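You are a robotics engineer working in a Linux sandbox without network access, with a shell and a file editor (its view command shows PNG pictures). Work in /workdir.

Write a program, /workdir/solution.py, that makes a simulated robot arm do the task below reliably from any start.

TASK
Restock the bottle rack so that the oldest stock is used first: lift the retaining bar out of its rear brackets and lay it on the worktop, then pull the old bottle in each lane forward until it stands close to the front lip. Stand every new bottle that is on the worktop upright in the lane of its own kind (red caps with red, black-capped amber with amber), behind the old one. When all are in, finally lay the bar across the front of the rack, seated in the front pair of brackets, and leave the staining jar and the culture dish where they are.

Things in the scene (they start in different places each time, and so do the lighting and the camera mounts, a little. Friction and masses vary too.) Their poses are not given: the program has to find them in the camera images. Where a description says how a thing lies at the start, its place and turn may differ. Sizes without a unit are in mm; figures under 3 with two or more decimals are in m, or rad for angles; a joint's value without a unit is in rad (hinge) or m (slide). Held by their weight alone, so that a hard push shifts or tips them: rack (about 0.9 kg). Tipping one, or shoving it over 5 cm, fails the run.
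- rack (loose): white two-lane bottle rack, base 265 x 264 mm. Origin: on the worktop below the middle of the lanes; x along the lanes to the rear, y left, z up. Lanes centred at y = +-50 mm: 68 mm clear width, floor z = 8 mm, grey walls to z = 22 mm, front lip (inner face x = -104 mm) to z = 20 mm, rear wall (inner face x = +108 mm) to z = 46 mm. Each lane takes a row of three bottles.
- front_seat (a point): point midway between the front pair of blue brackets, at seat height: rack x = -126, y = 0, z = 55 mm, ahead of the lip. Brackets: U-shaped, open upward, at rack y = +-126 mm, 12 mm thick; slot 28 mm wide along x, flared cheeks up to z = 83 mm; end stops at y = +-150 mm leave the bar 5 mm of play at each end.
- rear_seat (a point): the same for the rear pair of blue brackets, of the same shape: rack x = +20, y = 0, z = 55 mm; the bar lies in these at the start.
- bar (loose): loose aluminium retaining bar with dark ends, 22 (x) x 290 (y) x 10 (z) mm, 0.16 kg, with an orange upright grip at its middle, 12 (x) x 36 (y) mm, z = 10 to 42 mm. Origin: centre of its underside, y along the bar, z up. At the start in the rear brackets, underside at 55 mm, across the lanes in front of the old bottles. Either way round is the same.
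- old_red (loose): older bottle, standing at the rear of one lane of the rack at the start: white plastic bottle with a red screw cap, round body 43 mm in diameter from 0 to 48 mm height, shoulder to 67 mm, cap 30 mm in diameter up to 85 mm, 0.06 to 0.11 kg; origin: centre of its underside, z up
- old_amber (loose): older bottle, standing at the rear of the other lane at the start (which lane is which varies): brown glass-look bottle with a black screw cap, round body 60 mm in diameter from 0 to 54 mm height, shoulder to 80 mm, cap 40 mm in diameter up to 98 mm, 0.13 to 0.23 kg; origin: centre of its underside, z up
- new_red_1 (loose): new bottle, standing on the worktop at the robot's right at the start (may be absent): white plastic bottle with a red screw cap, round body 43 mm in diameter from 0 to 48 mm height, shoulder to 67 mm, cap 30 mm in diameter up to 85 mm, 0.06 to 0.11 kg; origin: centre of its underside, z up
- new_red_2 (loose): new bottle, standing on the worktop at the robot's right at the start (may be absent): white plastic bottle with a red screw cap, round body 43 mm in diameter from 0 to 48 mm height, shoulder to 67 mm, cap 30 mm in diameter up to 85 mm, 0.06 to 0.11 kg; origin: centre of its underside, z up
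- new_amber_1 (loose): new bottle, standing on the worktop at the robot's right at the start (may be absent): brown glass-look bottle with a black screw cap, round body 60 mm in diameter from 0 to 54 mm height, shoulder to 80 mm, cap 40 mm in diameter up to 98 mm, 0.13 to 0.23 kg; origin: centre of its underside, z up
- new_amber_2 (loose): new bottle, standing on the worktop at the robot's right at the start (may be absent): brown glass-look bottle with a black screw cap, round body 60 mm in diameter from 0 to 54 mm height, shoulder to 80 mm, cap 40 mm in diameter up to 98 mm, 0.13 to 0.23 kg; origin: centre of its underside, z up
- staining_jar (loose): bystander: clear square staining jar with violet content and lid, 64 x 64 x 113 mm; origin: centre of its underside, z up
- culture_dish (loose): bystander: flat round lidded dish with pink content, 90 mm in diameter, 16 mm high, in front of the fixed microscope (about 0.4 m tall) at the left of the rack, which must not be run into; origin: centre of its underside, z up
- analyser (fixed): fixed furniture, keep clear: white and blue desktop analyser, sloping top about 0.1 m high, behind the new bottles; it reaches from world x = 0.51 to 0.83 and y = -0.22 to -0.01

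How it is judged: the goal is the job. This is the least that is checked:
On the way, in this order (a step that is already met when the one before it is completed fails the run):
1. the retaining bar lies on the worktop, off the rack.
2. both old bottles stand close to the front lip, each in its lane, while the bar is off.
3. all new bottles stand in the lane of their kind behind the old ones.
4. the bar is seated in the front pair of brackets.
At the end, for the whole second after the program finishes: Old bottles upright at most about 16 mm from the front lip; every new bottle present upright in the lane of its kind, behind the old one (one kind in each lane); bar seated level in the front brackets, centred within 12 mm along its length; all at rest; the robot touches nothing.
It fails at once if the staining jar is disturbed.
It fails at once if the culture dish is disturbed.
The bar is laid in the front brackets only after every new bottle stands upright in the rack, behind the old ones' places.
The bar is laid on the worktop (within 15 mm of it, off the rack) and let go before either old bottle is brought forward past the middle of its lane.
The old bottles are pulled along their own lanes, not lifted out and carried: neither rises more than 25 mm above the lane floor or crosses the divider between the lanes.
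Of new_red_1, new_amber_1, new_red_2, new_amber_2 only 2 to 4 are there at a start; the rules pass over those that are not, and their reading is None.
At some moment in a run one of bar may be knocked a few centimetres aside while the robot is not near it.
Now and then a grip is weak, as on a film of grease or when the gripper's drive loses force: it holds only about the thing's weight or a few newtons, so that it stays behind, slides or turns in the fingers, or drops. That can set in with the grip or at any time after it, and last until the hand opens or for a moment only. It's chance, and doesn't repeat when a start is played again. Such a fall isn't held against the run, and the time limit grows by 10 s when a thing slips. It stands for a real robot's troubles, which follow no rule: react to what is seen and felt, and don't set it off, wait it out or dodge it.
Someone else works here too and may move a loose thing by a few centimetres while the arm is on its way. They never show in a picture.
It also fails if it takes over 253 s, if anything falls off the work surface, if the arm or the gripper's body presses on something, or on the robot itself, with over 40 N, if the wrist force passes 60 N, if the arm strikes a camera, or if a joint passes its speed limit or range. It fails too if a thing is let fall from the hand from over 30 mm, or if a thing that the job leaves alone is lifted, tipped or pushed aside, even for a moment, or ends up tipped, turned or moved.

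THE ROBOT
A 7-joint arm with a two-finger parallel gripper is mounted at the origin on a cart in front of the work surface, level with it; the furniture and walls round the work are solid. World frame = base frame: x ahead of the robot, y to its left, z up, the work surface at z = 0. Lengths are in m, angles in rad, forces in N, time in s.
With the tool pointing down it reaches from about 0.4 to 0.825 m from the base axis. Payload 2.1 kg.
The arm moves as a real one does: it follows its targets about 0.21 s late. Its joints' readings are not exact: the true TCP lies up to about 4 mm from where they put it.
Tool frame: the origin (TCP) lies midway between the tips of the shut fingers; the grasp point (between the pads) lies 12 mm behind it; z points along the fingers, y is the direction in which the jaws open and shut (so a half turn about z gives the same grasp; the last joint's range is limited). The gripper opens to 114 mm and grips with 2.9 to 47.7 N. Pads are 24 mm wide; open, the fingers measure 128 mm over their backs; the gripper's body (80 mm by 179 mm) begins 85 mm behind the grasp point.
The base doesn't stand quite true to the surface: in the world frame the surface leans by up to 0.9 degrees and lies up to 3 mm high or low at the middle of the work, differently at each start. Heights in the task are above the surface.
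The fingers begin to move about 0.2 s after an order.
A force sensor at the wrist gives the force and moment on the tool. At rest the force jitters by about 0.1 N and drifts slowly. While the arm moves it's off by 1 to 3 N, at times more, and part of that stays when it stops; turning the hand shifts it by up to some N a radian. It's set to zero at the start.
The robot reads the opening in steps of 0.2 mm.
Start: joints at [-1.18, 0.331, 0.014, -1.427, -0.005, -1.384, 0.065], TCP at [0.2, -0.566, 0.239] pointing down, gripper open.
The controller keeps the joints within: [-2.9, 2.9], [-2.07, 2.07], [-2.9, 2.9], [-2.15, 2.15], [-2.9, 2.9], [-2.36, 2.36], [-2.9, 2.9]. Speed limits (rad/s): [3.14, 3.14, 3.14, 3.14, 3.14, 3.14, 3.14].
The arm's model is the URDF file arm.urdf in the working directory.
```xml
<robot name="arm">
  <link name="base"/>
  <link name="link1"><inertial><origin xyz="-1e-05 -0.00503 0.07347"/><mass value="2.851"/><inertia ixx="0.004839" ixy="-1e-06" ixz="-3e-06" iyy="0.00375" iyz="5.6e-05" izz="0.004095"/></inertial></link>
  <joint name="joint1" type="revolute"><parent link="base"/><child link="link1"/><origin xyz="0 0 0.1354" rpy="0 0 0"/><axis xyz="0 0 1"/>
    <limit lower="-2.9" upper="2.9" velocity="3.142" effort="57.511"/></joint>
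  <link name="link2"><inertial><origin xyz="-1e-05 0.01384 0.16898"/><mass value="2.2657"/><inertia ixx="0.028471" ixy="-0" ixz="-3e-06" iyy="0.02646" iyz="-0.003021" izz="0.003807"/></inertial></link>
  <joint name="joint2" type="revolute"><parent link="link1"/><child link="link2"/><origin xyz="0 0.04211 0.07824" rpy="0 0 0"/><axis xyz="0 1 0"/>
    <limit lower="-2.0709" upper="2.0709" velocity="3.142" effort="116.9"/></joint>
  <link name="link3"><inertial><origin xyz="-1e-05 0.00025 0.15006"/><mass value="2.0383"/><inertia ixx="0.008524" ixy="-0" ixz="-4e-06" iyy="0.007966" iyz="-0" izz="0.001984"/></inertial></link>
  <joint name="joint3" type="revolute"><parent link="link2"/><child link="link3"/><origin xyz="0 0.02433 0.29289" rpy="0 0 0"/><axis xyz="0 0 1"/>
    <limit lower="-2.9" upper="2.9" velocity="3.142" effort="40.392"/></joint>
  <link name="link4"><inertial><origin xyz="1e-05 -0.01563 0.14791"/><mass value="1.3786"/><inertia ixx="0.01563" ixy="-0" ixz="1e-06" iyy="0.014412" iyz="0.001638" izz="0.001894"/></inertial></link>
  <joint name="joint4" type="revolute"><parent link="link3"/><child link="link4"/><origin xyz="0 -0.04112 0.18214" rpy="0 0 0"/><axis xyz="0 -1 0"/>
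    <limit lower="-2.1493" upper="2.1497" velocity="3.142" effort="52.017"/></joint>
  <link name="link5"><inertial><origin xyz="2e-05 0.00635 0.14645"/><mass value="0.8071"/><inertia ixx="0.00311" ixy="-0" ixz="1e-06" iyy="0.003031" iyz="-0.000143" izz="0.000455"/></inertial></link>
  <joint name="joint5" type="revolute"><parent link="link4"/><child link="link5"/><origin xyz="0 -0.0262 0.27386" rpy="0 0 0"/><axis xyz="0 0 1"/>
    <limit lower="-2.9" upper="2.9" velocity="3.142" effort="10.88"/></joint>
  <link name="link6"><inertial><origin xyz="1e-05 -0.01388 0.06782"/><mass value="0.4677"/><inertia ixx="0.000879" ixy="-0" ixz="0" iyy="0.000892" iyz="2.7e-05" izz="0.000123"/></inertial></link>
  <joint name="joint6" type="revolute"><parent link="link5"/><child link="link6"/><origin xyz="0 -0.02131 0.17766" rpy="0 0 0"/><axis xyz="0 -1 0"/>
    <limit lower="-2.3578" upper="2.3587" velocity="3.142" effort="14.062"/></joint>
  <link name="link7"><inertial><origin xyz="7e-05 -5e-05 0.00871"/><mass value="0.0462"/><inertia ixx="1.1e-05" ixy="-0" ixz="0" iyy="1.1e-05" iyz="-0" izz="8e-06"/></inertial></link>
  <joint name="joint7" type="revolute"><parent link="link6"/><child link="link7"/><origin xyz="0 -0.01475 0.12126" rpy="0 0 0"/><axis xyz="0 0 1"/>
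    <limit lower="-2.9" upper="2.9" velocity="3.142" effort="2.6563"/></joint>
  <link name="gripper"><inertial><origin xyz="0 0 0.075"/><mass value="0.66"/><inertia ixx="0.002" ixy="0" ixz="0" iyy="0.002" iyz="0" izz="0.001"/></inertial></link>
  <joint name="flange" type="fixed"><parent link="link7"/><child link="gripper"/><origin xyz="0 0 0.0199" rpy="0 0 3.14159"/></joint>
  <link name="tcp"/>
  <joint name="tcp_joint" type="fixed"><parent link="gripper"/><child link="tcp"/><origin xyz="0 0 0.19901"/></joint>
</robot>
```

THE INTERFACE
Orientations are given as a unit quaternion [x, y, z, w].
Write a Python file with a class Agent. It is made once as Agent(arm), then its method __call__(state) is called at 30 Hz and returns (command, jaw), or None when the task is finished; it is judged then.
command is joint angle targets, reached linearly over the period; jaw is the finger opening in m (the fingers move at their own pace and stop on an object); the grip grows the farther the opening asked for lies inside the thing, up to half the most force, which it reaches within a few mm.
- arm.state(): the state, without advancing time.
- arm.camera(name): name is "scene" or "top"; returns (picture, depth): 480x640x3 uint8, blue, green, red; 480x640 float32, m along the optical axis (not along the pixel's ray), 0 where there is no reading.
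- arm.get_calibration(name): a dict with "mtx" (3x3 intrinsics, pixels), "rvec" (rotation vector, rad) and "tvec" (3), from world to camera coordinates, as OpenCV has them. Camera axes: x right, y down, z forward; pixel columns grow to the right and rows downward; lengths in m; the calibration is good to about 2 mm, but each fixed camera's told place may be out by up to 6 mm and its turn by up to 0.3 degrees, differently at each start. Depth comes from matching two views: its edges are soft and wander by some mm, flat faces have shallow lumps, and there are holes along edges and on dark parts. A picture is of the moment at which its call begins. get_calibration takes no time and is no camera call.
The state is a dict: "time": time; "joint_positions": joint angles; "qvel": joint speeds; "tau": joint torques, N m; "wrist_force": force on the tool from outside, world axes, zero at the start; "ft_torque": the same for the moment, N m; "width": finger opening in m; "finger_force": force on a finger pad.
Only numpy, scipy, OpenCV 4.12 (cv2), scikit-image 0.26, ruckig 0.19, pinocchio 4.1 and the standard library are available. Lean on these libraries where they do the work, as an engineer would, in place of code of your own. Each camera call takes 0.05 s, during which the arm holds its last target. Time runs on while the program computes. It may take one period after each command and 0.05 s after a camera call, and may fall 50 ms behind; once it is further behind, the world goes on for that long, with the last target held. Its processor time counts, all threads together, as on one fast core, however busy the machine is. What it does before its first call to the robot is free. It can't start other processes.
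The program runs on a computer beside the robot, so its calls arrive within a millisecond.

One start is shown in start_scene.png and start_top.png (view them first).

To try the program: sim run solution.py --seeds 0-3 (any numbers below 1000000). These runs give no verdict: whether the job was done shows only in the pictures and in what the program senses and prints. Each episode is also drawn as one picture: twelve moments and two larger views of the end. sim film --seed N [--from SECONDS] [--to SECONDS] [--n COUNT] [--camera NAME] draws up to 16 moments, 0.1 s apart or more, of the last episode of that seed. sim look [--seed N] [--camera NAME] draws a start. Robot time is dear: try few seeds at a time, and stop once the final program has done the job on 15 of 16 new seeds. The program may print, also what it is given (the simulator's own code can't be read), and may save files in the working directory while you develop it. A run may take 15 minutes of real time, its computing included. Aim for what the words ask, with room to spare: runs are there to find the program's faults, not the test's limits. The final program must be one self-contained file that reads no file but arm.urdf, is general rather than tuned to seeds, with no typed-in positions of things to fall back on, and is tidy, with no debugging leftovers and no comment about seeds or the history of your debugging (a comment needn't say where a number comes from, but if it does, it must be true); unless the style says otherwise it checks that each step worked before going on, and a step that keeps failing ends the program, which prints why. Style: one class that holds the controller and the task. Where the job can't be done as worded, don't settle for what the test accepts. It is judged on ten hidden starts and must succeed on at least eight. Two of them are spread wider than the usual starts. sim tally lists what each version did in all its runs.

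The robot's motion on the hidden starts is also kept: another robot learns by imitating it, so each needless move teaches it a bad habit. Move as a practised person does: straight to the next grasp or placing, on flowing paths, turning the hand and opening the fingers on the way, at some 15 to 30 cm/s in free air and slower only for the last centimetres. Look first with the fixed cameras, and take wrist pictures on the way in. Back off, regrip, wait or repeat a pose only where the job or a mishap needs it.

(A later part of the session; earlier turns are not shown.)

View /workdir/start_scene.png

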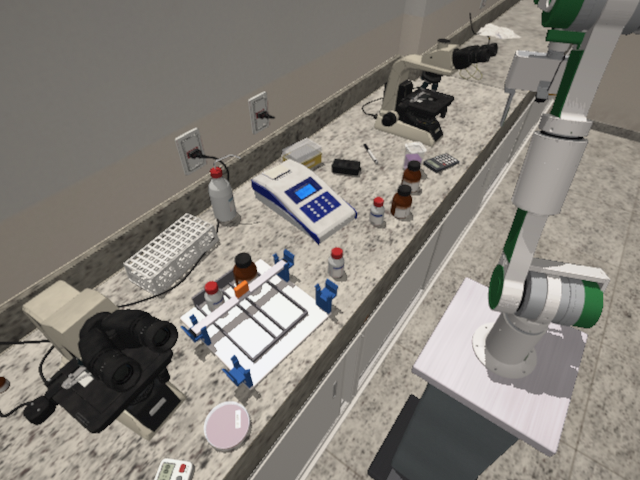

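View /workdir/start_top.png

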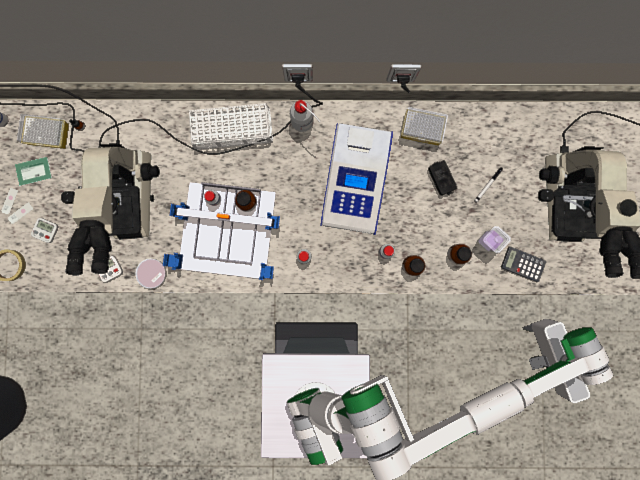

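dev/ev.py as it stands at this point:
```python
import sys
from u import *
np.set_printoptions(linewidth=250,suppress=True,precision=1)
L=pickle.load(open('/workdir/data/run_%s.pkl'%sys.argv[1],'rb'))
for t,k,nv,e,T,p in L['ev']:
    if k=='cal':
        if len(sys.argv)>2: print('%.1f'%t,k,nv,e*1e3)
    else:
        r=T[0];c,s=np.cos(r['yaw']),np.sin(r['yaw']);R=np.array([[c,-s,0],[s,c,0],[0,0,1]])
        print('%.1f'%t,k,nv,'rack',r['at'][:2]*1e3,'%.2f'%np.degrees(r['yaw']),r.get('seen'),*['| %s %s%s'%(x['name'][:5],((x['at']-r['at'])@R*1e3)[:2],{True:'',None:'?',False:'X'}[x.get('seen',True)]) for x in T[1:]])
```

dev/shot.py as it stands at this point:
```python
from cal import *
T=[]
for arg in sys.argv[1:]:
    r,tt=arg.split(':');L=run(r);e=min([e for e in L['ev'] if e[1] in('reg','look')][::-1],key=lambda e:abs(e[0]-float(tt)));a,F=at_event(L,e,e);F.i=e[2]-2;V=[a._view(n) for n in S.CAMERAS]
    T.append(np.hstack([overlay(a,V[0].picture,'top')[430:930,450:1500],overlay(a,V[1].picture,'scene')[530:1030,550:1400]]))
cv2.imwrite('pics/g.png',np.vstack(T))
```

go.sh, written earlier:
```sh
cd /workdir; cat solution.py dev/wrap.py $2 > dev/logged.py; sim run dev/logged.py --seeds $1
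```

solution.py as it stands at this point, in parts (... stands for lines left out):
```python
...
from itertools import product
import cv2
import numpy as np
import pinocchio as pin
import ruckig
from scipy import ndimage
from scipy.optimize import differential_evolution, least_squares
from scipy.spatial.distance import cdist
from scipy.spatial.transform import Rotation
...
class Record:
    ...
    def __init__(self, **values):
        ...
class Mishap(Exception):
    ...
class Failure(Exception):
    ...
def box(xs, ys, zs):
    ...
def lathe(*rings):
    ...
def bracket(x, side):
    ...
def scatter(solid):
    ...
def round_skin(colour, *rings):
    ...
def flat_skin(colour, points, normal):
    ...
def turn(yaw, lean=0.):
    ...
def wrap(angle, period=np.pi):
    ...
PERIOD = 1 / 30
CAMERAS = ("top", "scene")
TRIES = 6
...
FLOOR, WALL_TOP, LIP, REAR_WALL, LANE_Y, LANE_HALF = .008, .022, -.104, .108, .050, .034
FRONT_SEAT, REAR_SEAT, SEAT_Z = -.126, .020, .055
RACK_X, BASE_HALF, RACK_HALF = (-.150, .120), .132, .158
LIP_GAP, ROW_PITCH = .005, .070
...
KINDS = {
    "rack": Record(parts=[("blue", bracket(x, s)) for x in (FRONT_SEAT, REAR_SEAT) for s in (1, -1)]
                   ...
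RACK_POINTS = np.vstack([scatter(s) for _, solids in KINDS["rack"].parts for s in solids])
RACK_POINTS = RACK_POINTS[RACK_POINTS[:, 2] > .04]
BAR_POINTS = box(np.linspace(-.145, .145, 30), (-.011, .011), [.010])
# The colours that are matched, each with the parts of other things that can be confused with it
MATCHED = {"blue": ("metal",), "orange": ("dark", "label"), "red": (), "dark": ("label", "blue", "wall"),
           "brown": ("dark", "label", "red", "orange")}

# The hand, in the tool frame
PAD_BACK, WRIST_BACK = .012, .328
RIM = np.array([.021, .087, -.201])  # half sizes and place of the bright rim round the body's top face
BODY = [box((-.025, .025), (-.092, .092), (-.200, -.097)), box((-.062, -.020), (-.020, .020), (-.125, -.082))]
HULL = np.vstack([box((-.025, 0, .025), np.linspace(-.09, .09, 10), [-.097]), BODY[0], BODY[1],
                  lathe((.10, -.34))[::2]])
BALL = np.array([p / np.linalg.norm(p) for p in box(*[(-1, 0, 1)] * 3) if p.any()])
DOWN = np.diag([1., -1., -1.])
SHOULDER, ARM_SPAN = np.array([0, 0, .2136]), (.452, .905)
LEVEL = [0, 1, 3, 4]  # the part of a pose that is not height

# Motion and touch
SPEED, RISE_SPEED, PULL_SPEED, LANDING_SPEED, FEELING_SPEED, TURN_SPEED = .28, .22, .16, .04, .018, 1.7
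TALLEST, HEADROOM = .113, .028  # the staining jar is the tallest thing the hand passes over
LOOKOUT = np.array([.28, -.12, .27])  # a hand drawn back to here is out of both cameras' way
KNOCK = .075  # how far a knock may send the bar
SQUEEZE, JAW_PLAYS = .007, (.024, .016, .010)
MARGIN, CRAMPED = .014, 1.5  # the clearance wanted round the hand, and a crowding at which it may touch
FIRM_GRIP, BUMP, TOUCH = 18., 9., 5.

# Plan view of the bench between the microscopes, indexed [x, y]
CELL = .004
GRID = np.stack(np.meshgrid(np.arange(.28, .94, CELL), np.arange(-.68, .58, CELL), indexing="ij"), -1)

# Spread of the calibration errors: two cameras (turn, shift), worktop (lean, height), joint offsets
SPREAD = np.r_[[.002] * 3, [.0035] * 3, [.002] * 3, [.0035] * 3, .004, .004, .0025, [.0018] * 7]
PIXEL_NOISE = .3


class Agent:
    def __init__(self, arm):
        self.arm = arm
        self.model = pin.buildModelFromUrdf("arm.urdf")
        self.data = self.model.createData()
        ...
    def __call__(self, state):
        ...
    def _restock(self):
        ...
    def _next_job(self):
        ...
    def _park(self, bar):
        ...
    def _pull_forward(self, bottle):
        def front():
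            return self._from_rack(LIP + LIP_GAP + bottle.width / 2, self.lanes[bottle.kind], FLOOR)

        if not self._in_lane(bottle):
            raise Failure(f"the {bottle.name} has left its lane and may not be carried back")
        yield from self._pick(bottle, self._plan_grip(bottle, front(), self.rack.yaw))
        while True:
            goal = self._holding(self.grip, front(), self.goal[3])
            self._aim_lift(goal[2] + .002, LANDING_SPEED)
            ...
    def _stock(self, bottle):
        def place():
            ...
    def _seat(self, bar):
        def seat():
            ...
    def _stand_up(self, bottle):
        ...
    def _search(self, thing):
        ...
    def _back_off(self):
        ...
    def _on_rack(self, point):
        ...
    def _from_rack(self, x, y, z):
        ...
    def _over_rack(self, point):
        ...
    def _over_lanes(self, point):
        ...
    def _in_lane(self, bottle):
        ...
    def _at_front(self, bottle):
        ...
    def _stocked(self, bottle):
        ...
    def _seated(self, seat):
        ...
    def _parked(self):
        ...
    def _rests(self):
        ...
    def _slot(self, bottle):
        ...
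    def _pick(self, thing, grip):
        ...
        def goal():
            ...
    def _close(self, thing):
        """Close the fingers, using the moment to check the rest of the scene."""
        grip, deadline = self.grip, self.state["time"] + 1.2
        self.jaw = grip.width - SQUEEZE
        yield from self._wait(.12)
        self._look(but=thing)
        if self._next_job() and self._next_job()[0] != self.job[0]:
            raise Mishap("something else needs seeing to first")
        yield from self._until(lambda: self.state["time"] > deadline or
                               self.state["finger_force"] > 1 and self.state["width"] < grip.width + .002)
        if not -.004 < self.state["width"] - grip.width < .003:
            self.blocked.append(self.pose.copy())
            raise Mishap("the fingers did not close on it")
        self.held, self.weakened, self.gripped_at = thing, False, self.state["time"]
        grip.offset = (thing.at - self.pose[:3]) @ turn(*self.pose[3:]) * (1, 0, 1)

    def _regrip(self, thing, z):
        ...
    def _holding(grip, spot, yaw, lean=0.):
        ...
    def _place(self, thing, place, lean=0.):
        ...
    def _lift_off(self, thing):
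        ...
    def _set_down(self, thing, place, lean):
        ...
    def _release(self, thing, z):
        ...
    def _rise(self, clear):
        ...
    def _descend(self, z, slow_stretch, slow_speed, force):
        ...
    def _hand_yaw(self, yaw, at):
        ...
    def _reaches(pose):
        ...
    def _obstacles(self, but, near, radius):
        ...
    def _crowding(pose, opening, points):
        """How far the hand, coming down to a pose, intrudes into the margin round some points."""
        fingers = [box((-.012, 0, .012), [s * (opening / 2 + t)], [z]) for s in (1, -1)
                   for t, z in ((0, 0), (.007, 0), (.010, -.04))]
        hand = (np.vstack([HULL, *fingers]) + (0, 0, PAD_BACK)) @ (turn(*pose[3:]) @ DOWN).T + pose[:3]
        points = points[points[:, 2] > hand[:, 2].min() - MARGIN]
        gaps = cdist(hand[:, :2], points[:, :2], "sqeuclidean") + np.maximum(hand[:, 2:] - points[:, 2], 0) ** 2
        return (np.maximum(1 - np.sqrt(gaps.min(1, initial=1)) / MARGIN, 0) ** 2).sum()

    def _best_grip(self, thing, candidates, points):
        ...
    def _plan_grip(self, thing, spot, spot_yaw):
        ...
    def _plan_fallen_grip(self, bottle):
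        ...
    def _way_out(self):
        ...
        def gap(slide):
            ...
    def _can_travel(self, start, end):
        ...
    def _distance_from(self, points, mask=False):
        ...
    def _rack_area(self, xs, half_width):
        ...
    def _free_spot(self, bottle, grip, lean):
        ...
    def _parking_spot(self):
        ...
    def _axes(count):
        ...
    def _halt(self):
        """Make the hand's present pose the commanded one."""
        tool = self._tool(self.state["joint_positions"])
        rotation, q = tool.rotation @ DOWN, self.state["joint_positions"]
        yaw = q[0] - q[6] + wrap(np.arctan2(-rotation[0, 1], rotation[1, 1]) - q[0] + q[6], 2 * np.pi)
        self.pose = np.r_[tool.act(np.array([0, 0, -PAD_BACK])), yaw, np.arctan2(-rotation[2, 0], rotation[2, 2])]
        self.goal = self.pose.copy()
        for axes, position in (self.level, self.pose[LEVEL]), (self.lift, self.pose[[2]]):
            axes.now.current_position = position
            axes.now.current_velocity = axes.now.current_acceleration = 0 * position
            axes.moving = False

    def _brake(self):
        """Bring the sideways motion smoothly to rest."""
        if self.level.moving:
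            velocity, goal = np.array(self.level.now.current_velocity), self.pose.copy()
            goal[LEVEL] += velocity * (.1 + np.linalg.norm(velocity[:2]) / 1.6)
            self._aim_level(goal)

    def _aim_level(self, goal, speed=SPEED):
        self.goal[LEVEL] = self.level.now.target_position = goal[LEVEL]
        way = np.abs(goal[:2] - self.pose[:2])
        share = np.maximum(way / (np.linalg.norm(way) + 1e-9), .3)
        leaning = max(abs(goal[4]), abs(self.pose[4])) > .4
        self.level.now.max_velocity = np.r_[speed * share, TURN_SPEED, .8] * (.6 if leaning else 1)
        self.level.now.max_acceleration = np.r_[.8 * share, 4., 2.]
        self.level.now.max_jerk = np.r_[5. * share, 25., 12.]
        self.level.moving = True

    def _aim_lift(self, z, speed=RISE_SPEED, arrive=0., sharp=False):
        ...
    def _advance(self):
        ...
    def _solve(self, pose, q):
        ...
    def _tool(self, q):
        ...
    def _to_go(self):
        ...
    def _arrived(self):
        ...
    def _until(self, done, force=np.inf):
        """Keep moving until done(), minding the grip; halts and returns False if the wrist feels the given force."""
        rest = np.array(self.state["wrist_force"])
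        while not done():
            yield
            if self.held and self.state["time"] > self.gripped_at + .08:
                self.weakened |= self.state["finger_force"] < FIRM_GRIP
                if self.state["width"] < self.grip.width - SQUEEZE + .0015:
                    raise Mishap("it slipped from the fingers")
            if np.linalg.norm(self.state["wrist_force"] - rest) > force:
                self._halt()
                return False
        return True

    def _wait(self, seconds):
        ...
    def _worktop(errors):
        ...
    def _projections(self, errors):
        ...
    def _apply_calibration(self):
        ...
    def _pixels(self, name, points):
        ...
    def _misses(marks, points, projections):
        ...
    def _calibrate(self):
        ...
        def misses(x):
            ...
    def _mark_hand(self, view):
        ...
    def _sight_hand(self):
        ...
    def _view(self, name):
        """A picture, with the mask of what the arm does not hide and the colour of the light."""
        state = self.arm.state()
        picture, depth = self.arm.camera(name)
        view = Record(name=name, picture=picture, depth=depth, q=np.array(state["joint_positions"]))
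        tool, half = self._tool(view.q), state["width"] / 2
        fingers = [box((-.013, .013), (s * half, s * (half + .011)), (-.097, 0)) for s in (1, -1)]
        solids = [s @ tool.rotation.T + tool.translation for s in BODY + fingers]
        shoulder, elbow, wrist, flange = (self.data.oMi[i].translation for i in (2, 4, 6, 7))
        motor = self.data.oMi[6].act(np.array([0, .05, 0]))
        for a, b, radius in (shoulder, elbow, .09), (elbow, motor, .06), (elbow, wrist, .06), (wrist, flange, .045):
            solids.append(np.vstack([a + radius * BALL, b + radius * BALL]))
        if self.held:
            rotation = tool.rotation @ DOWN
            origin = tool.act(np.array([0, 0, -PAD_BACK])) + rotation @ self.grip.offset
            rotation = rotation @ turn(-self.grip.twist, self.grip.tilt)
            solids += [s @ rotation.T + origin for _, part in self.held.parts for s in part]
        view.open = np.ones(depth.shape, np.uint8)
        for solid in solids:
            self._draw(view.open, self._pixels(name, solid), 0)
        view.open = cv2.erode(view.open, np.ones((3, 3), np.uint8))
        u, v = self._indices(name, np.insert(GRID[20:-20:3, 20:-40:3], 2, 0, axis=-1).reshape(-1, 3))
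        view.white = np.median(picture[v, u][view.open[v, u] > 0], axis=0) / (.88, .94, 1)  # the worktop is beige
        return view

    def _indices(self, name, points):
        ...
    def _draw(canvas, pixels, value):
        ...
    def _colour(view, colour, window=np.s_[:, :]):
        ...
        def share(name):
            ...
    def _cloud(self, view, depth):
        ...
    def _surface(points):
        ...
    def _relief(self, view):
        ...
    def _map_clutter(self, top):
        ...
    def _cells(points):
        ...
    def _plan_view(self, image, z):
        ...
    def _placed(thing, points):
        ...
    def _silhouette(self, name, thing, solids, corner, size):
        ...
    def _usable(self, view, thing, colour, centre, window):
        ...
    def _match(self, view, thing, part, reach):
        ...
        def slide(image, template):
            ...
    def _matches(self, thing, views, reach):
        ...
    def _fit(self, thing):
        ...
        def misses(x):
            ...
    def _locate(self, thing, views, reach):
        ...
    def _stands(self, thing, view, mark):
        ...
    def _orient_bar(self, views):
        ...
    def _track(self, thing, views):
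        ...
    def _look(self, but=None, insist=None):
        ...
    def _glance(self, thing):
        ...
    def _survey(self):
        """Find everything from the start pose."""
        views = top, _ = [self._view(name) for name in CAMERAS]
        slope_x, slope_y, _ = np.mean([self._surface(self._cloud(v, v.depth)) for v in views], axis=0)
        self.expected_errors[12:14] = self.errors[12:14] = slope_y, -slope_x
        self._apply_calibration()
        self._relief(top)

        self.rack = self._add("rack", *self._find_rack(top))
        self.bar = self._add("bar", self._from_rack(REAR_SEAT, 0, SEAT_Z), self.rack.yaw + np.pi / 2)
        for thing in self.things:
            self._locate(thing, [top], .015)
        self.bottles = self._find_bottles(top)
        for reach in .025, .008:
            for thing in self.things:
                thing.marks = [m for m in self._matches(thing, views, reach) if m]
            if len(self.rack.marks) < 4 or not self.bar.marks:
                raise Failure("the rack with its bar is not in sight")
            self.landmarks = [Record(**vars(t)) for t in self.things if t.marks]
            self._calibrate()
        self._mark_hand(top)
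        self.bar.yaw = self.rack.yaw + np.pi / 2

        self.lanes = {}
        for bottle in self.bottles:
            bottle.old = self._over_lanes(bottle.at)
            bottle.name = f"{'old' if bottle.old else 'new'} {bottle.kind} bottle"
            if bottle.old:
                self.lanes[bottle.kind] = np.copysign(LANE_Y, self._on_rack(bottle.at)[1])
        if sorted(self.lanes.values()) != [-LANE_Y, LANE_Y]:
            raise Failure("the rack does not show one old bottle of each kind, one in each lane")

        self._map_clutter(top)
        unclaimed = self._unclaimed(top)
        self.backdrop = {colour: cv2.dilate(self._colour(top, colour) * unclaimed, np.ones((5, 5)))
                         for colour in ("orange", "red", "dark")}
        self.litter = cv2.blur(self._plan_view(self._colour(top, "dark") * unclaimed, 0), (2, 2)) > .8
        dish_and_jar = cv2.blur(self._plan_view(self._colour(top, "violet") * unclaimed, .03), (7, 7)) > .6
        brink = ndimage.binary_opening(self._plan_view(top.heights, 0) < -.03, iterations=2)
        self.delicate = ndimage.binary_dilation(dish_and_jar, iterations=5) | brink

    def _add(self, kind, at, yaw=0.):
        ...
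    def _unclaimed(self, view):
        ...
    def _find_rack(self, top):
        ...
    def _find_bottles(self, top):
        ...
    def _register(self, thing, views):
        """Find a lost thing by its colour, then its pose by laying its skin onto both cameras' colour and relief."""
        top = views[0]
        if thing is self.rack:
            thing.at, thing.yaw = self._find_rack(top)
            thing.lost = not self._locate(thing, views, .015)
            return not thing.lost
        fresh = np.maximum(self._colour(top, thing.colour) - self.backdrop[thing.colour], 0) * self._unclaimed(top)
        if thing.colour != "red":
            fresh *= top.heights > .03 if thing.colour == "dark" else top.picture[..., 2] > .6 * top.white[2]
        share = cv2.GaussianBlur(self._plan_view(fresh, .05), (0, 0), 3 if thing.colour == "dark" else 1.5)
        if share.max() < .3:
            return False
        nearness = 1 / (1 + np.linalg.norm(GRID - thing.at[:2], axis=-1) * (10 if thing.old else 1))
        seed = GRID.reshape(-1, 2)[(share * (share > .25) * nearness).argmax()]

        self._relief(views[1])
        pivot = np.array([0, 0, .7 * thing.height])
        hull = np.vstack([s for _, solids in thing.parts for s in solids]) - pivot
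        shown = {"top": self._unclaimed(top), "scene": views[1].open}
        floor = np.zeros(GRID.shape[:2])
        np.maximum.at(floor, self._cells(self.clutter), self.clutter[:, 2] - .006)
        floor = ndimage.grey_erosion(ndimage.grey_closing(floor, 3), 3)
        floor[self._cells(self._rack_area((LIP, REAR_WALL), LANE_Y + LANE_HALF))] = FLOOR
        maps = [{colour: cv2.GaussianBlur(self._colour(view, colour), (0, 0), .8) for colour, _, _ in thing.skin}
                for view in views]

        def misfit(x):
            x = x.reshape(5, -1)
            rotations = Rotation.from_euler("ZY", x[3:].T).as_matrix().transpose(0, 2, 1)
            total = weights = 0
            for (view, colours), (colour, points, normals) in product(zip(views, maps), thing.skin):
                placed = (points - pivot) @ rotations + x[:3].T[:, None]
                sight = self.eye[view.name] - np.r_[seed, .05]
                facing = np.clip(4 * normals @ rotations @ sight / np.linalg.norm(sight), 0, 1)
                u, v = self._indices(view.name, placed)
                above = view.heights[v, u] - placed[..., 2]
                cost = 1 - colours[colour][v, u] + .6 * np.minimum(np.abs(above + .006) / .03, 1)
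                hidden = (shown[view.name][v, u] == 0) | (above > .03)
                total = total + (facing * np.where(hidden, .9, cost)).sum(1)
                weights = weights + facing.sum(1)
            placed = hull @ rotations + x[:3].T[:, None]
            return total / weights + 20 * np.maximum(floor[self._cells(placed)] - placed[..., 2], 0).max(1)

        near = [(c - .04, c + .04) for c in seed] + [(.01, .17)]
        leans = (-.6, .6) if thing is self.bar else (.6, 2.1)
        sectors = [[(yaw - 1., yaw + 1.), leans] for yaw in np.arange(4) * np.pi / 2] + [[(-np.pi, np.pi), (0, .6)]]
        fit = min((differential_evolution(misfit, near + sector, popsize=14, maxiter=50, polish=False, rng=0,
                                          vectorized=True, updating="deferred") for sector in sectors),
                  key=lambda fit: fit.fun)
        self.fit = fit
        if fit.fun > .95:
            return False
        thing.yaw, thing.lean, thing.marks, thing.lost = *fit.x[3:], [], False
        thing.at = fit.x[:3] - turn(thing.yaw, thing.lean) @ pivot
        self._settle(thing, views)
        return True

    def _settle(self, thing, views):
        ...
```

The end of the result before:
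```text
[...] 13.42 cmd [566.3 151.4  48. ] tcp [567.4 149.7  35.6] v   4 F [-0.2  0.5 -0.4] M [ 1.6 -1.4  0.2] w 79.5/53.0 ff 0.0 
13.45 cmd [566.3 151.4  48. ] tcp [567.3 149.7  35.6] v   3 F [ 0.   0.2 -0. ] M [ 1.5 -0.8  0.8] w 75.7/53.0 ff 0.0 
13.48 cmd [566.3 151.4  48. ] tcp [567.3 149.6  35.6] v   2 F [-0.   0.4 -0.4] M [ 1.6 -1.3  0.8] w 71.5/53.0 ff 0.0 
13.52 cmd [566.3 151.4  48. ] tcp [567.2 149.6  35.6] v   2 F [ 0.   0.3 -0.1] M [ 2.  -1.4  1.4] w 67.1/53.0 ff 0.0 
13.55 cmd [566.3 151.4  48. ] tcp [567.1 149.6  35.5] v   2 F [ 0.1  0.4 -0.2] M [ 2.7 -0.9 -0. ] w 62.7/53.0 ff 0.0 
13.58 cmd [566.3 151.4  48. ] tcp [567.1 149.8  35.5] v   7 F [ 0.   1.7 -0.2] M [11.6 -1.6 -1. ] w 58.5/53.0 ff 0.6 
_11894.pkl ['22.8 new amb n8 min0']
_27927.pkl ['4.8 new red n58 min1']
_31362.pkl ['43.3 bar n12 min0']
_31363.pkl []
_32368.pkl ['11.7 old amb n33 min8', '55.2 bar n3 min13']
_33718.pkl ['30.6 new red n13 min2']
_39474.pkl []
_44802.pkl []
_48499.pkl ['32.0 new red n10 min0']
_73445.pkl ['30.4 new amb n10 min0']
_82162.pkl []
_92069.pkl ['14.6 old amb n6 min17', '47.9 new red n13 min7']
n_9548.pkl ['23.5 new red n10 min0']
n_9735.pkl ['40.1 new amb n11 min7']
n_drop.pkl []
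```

```bash
cd /workdir/dev && cat ed.py && python3 - <<'E'
from ed import *
rep('''        """Bring the sideways motion smoothly to rest."""
        if self.level.moving:
            velocity, goal = np.array(self.level.now.current_velocity), self.pose.copy()
            goal[LEVEL] += velocity * (.1 + np.linalg.norm(velocity[:2]) / 1.6)
            self._aim_level(goal)
''','''        """Bring the sideways motion smoothly to rest."""
        self.level.now.control_interface = ruckig.ControlInterface.Velocity
''')
rep('''        self.goal[LEVEL] = self.level.now.target_position = goal[LEVEL]
''','''        self.level.now.control_interface = ruckig.ControlInterface.Position
        self.goal[LEVEL] = self.level.now.target_position = goal[LEVEL]
''')
rep("self._aim_lift(goal[2] + .002, LANDING_SPEED)","self._aim_lift(goal[2] + SKIM, LANDING_SPEED)")
rep("KNOCK = .075  # how far a knock may send the bar\n","KNOCK = .08  # how far a knock may send the bar\nSKIM = .004  # a bottle that is pulled along is eased off the floor by this much, so that it does not tip\n")
rep("FIRM_GRIP, BUMP, TOUCH = 18., 9., 5.","FIRM_GRIP, BUMP, TOUCH = 15., 9., 5.")
rep('''        while not done():
            yield
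            if self.held and self.state["time"] > self.gripped_at + .08:
                self.weakened |= self.state["finger_force"] < FIRM_GRIP
''','''        while not done():
            squeeze = self.state["finger_force"]
            yield
            if self.held and self.state["time"] > self.gripped_at + .08:
                self.weakened |= max(squeeze, self.state["finger_force"]) < FIRM_GRIP
''')
rep('''        grip.offset = (thing.at - self.pose[:3]) @ turn(*self.pose[3:]) * (1, 0, 1)
''','''        grasp_point = self._tool(self.state["joint_positions"]).act(GRASP_POINT)
        grip.offset = (thing.at - grasp_point) @ turn(*self.pose[3:]) * (1, 0, 1)
''')
rep("PAD_BACK, WRIST_BACK = .012, .328\n","PAD_BACK, WRIST_BACK = .012, .328\nGRASP_POINT = np.array([0, 0, -PAD_BACK])\n")
rep("np.r_[tool.act(np.array([0, 0, -PAD_BACK])), yaw,","np.r_[tool.act(GRASP_POINT), yaw,")
rep("origin = tool.act(np.array([0, 0, -PAD_BACK])) +","origin = tool.act(GRASP_POINT) +")
rep("(np.vstack([HULL, *fingers]) + (0, 0, PAD_BACK))","(np.vstack([HULL, *fingers]) - GRASP_POINT)")
rep('''        self.expected_errors[12:14] = self.errors[12:14] = slope_y, -slope_x
''','''        lean = np.array([slope_y, -slope_x])
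        self.expected_errors[12:14] = self.errors[12:14] = lean / max(1, np.linalg.norm(lean) / MOST_LEAN)
''')
rep("PIXEL_NOISE = .3\n","MOST_LEAN, PIXEL_NOISE = np.radians(.9), .3\n")
rep("        self.fit = fit\n","")
save()
E
cd ..; grep -n "goal\[2\] + .0005" solution.py; bash dev/go.sh 16-19
```

```text
s=open('/workdir/solution.py').read()
def rep(a,b):
    global s
    assert s.count(a)==1,(s.count(a),a)
    s=s.replace(a,b)
def between(a,b,new):
    global s
    i=s.index(a);j=s.index(b,i) if b else len(s);s=s[:i]+new+s[j:]
def save(): open('/workdir/solution.py','w').write(s)
475:            yield from self._descend(goal[2] + .0005, .012, LANDING_SPEED, BUMP)
seed 16: ran (64.14 s, 2.06 s of it while the program computed)
  peaks (forces smoothed over 0.04 s; joint_speed as a share of its limit): {'wrist_N': 4.62, 'joint_speed': 0.49}; upsets: ['new_red_1 was moved 20 mm at 2.1 s']
  printed:
    53.2 s, bar: the grip is weak, so it is renewed
    reg True [460.8 177.7  55. ] [267.4   0. ] False 
    Done: the rack is restocked and the bar is seated in front.
    /workdir/data/run_69467.pkl
       bar [-125.4    1.6   55. ] True 
       new red bottle [-7.7 51.1  8. ] True 
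       new red bottle [59.8 51.   8. ] True 
       old red bottle [-76.9  51.    8. ] True 
       new amber bottle [  1.1 -48.1   8. ] True 
       new amber bottle [ 69.6 -49.2   8. ] True 
       old amber bottle [-67.6 -49.2   8. ] True 
seed 17: ran (44.3 s, 1.12 s of it while the program computed)
  peaks (forces smoothed over 0.04 s; joint_speed as a share of its limit): {'wrist_N': 8.83, 'joint_speed': 0.65}; upsets: ['bar knocked at 19.4 s']
  printed:
    reg True [439.1 197.1  55. ] [267.8   0. ] False 
    Done: the rack is restocked and the bar is seated in front.
    /workdir/data/run_13842.pkl
       bar [-126.4    4.    55. ] True 
       new red bottle [-9.3 52.2  8. ] True 
       old red bottle [-77.8  51.3   8. ] True 
       old amber bottle [-70.5 -49.4   8. ] True 
seed 18: ran (53.54 s, 1.06 s of it while the program computed)
  peaks (forces smoothed over 0.04 s; joint_speed as a share of its limit): {'wrist_N': 5.3, 'joint_speed': 0.5}; upsets: ['bar knocked at 20.1 s', 'new_red_1 was moved 35 mm at 29.3 s']
  printed:
    Done: the rack is restocked and the bar is seated in front.
    /workdir/data/run_62548.pkl
       bar [-126.1    0.5   55. ] True 
       new red bottle [-8.7 51.5  8. ] True 
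       new red bottle [58.9 51.9  8. ] True 
       old red bottle [-76.6  50.5   8. ] True 
       new amber bottle [ -4.1 -48.    8. ] True 
       old amber bottle [-71.  -45.3   8. ] True 
seed 19: ran (64.42 s, 1.63 s of it while the program computed)
  peaks (forces smoothed over 0.04 s; joint_speed as a share of its limit): {'wrist_N': 4.56, 'joint_speed': 0.47}; upsets: ['bar knocked at 10.8 s']
  printed:
    Done: the rack is restocked and the bar is seated in front.
    /workdir/data/run_69728.pkl
       bar [-126.1    0.6   55. ] True 
       new red bottle [-9.2 51.   8. ] True 
       new red bottle [59.  51.8  8. ] True 
       old red bottle [-78.3  51.4   8. ] True 
       new amber bottle [ -1.2 -49.3   8. ] True 
       new amber bottle [ 66.7 -49.3   8. ] True 
       old amber bottle [-69.2 -49.    8. ] True 
seed 16 drawn, picture: /workdir/pics/film_39_16.png
seed 17 drawn, picture: /workdir/pics/film_39_17.png
seed 18 drawn, picture: /workdir/pics/film_39_18.png
seed 19 drawn, picture: /workdir/pics/film_39_19.png
4 run
```

View /workdir/pics/film_39_17.png

```bash
cd /workdir; python3 dev/ev.py 13842 | cut -c1-200; python3 dev/ev.py 69467 | tail -7| cut -c1-200; python3 dev/shot.py 13842:4 13842:38 69467:59; cat dev/off.py dev/u.py
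```

View /workdir/pics/g.png

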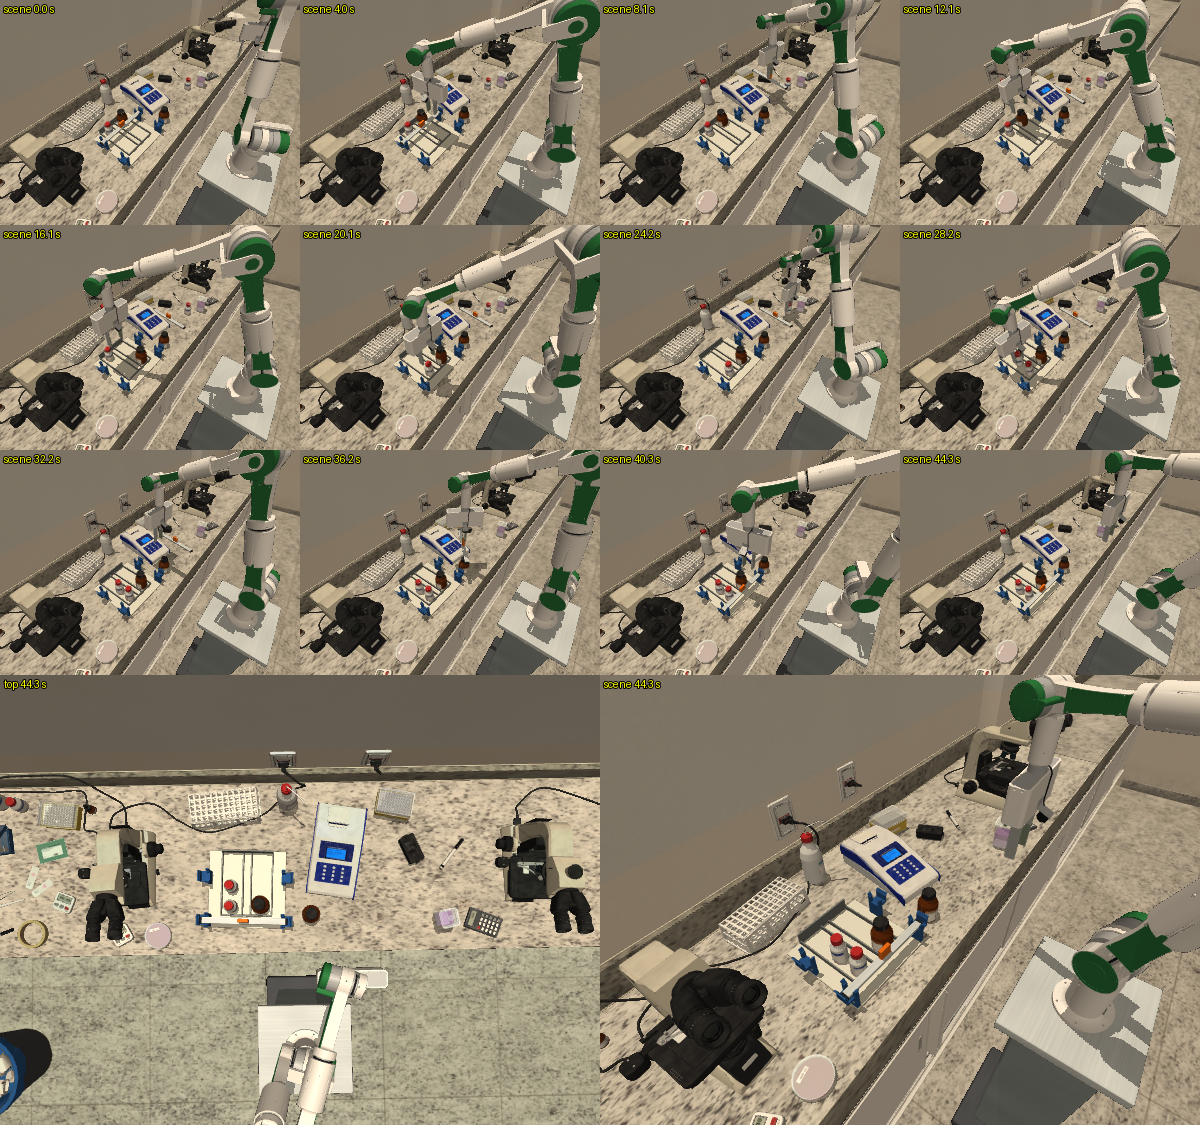

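```text
3.9 check 9 rack [565.2 187.8] -2.20 True | bar [19.2 -0.5]? | new r [ -50.8 -576.9] | old r [72.6 49.7] | old a [ 72.4 -50. ]
5.0 look 11 rack [565.5 187.6] -2.18 True | bar [19.2 -0.2]? | new r [ -51.1 -576.7] | old r [72.6 49.9] | old a [ 71.1 -49.3]
9.2 look 13 rack [565.2 188. ] -2.20 True | bar [  19.8 -443.6]? | new r [ -50.8 -576.8] | old r [72.6 49.6] | old a [ 72.5 -50.3]
11.5 check 14 rack [565.2 188. ] -2.20 True | bar [  19.8 -443.6]? | new r [ -50.8 -576.8] | old r [72.6 49.6] | old a [ 72.5 -50.3]
12.7 look 16 rack [565.1 188.2] -2.25 True | bar [  23.4 -445.6] | new r [ -50.2 -577.1] | old r [72.7 49.6] | old a [ 72.7 -50.3]
14.6 look 18 rack [565.2 187.9] -2.20 True | bar [  22.8 -445.3] | new r [ -50.8 -577. ] | old r [72.7 49.7] | old a [-69.2 -49.6]
16.0 check 19 rack [565.2 187.9] -2.20 True | bar [  22.8 -445.3] | new r [ -50.8 -577. ] | old r [72.7 49.7] | old a [-69.2 -49.6]
17.2 look 21 rack [565.3 187.6] -2.18 True | bar [  22.6 -445.1] | new r [ -51.3 -577.1] | old r [72.7 49.9] | old a [-70.4 -49.3]
19.2 look 23 rack [565.2 187.8] -2.12 True | bar [  21.9 -445.2] | new r [ -51.7 -577. ] | old r [-77.3  49.9] | old a [-70.4 -49.4]
22.2 check 24 rack [565.2 187.8] -2.12 True | bar [  21.9 -445.2] | new r [ -51.7 -577. ] | old r [-77.3  49.9] | old a [-70.4 -49.4]
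23.5 look 26 rack [565.  188.2] -2.18 True | bar [  -4.5 -489.5] | new r [ -50.9 -577.1] | old r [-77.7  51.1] | old a [-70.3 -49.6]
26.9 check 27 rack [565.  188.2] -2.18 True | bar [  -4.5 -489.5] | new r [ -50.9 -577.1] | old r [-77.7  51.1] | old a [-70.3 -49.6]
29.9 look 29 rack [565.3 187.5] -2.23 True | bar [  -4.4 -488.8] | new r [-8.  50.6] | old r [-78.   51.7] | old a [-70.4 -48.6]
32.6 check 30 rack [565.3 187.5] -2.23 True | bar [  -4.4 -488.8] | new r [-8.  50.6] | old r [-78.   51.7] | old a [-70.4 -48.6]
33.9 look 32 rack [565.1 188.1] -2.21 True | bar [  -4.3 -489.3] | new r [-9.2 52.1] | old r [-77.8  51.2] | old a [-70.6 -49.5]
36.9 check 33 rack [565.1 188.1] -2.21 True | bar [  -4.3 -489.3] | new r [-9.2 52.1] | old r [-77.8  51.2] | old a [-70.6 -49.5]
38.4 look 35 rack [565.2 188. ] -2.13 True | bar [-126.1    0.3] | new r [-9.6 52.1] | old r [-77.8  51.4] | old a [-73.  -48.1]
39.6 look 37 rack [565.2 188. ] -2.10 True | bar [-126.2    0.4]? | new r [-10.   52.4] | old r [-77.8  51.5] | old a [-71.2 -49.6]
41.8 look 39 rack [565.  188.1] -2.18 True | bar [-126.     0.1]? | new r [-9.2 52.2] | old r [-77.7  51.3] | old a [-70.4 -49.4]
41.8 reg 39 rack [565.  188.1] -2.18 True | bar [-126.1    4.2]? | new r [-9.2 52.2] | old r [-77.7  51.3] | old a [-70.4 -49.4]
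42.7 look 41 rack [565.1 188. ] -2.17 True | bar [-126.4    4. ] | new r [-9.3 52.2] | old r [-77.8  51.3] | old a [-70.5 -49.4]
54.2 look 52 rack [586.  170.5] -2.64 True | bar [ 62.2 225.9] | new r [-7.7 51. ] | new r [59.8 50.9] | old r [-76.9  50.9] | new a [  1.2 -48.3] | new a [ 70.3 -49.7] | old a [-67.4 -49.5]
56.4 check 53 rack [586.  170.5] -2.64 True | bar [ 62.2 225.9] | new r [-7.7 51. ] | new r [59.8 50.9] | old r [-76.9  50.9] | new a [  1.2 -48.3] | new a [ 70.3 -49.7] | old a [-67.4 -49.5]
57.9 look 55 rack [586.1 170.4] -2.60 True | bar [-126.1    0.2] | new r [-7.9 51. ] | new r [59.8 51. ] | old r [-77.   51.1] | new a [  0.5 -48.3] | new a [ 69.4 -49.5] | old a [-69.4 -47.1]
59.2 look 57 rack [586.1 170.4] -2.59 True | bar [-126.1    0.2]? | new r [-7.9 51. ] | new r [59.7 51. ] | old r [-77.   51.1] | new a [  0.3 -48.2] | new a [ 69.6 -49.3] | old a [-69.  -48.1]
61.5 look 59 rack [586.  170.4] -2.62 True | bar [-126.     0.2]? | new r [-7.7 51.1] | new r [59.8 51. ] | old r [-76.9  51. ] | new a [  1.  -48.1] | new a [ 69.7 -49.2] | old a [-67.6 -49.2]
61.5 reg 59 rack [586.  170.4] -2.62 True | bar [-125.5    1.5]? | new r [-7.7 51.1] | new r [59.8 51. ] | old r [-76.9  51. ] | new a [  1.  -48.1] | new a [ 69.7 -49.2] | old a [-67.6 -49.2]
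62.5 look 61 rack [586.  170.4] -2.61 True | bar [-125.4    1.6] | new r [-7.7 51.1] | new r [59.8 51. ] | old r [-76.9  51. ] | new a [  1.1 -48.1] | new a [ 69.6 -49.2] | old a [-67.6 -49.2]
import sys,time;sys.path.insert(0,'/workdir')
from u import *
import solution as S
np.set_printoptions(linewidth=200,suppress=True,precision=1)
class Fake:
    def __init__(s,d): s.d=d
    def state(s): return s.d['st']
    def get_calibration(s,n): return s.d[n+'_cal']
    def camera(s,n): return s.d[n][0]
def overlay(a,im,n,sc=3):
    o=cv2.resize(im,None,fx=sc,fy=sc,interpolation=cv2.INTER_CUBIC)
    for t in a.things:
        for c,ss in t.parts:
            for s in ss: cv2.polylines(o,[cv2.convexHull((((a._pixels(n,a._placed(t,s))+.5)*sc-.5)*16).astype(np.int32))],True,(0,255,0) if not t.lost else (0,0,255),1,16,4)
    return o
if __name__=='__main__':
  T=[]
  for i in range(12):
    d=load(i);a=S.Agent(Fake(d));a.state=d['st'];t=time.process_time();a._survey();a.pose=np.array([.5,.2,.1,0,0]);t1=time.process_time();sp,yaw=a._parking_spot();t2=time.process_time()
    print(i,'t %.2f %.2f'%(t1-t,t2-t1),'hand',len(a.hand_marks),'err',a.errors[:15]*1e3)
    for t in a.things: print('   ',t.name,a._on_rack(t.at)*1e3 if t.old or t.kind=='bar' else t.at*1e3,len(t.marks),'%.1f'%a._fit(t), (lambda r:(np.degrees(r.pose[3:]-[a.rack.yaw,0]),r.play,round(r.crowding,2)))(a._plan_grip(t,a._from_rack(0,0,0),a.rack.yaw)) if t.kind!="rack" else '')
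    a._add("bar",sp,yaw);o=overlay(a,d["top"][0][0],"top",2);u,v=(a._pixels("top",np.insert(S.GRID[a.delicate],2,0,1))*2).astype(int).clip(0,[1279,959]).T;o[v,u]=(0,0,255);u,v=(a._pixels("top",a.clutter)*2).astype(int).clip(0,[1279,959]).T;o[v,u]=(255,0,0)
    T.append(o[200:620,250:1100])
  cv2.imwrite('pics/g.png',np.vstack([np.hstack(T[i:i+2]) for i in range(0,12,2)]))
import pickle,cv2,numpy as np,glob
def load(i): return pickle.load(open('/workdir/data/g%03d.pkl'%i,'rb'))
def cloud(dep,c):
    R=cv2.Rodrigues(c['rvec'])[0];K=c['mtx']
    v,u=np.mgrid[:480,:640]
    P=np.stack([(u-K[0,2])/K[0,0]*dep,(v-K[1,2])/K[1,1]*dep,dep],-1)
    return (P-c['tvec'])@R
import pinocchio as pin
_m=pin.buildModelFromUrdf('/workdir/arm.urdf');_d=_m.createData();_f=_m.getFrameId('tcp')
def fk(q): pin.framesForwardKinematics(_m,_d,q);return _d.oMf[_f].copy()
def proj(c,P): return cv2.projectPoints(np.asarray(P,float).reshape(-1,3),c['rvec'],c['tvec'],c['mtx'],None)[0][:,0]
def rect(im,c,O,ex,ey,xr,yr,res=.0004,g=.02):
    X,Y=np.meshgrid(np.arange(*xr,res),np.arange(*yr,res))
    uv=proj(c,O+X[...,None]*ex+Y[...,None]*ey).reshape(*X.shape,2).astype(np.float32)
    o=cv2.remap(im,uv,None,cv2.INTER_CUBIC)
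    for k in np.arange(np.ceil(xr[0]/g)*g,xr[1]-res,g): o[::5,int(round((k-xr[0])/res))]=(0,0,255) if abs(k)<1e-6 else (0,255,0)
    for k in np.arange(np.ceil(yr[0]/g)*g,yr[1]-res,g): o[int(round((k-yr[0])/res)),::5]=(0,0,255) if abs(k)<1e-6 else (0,255,0)
    return o
def run(i):
    f='/workdir/data/run_%s.pkl'%i;L=pickle.load(open(f,'rb'));L['views']=[]
    for k in range((L['nv']+24)//25): L['views']+=pickle.load(open(f+'.%d'%k,'rb'))
    return L
```

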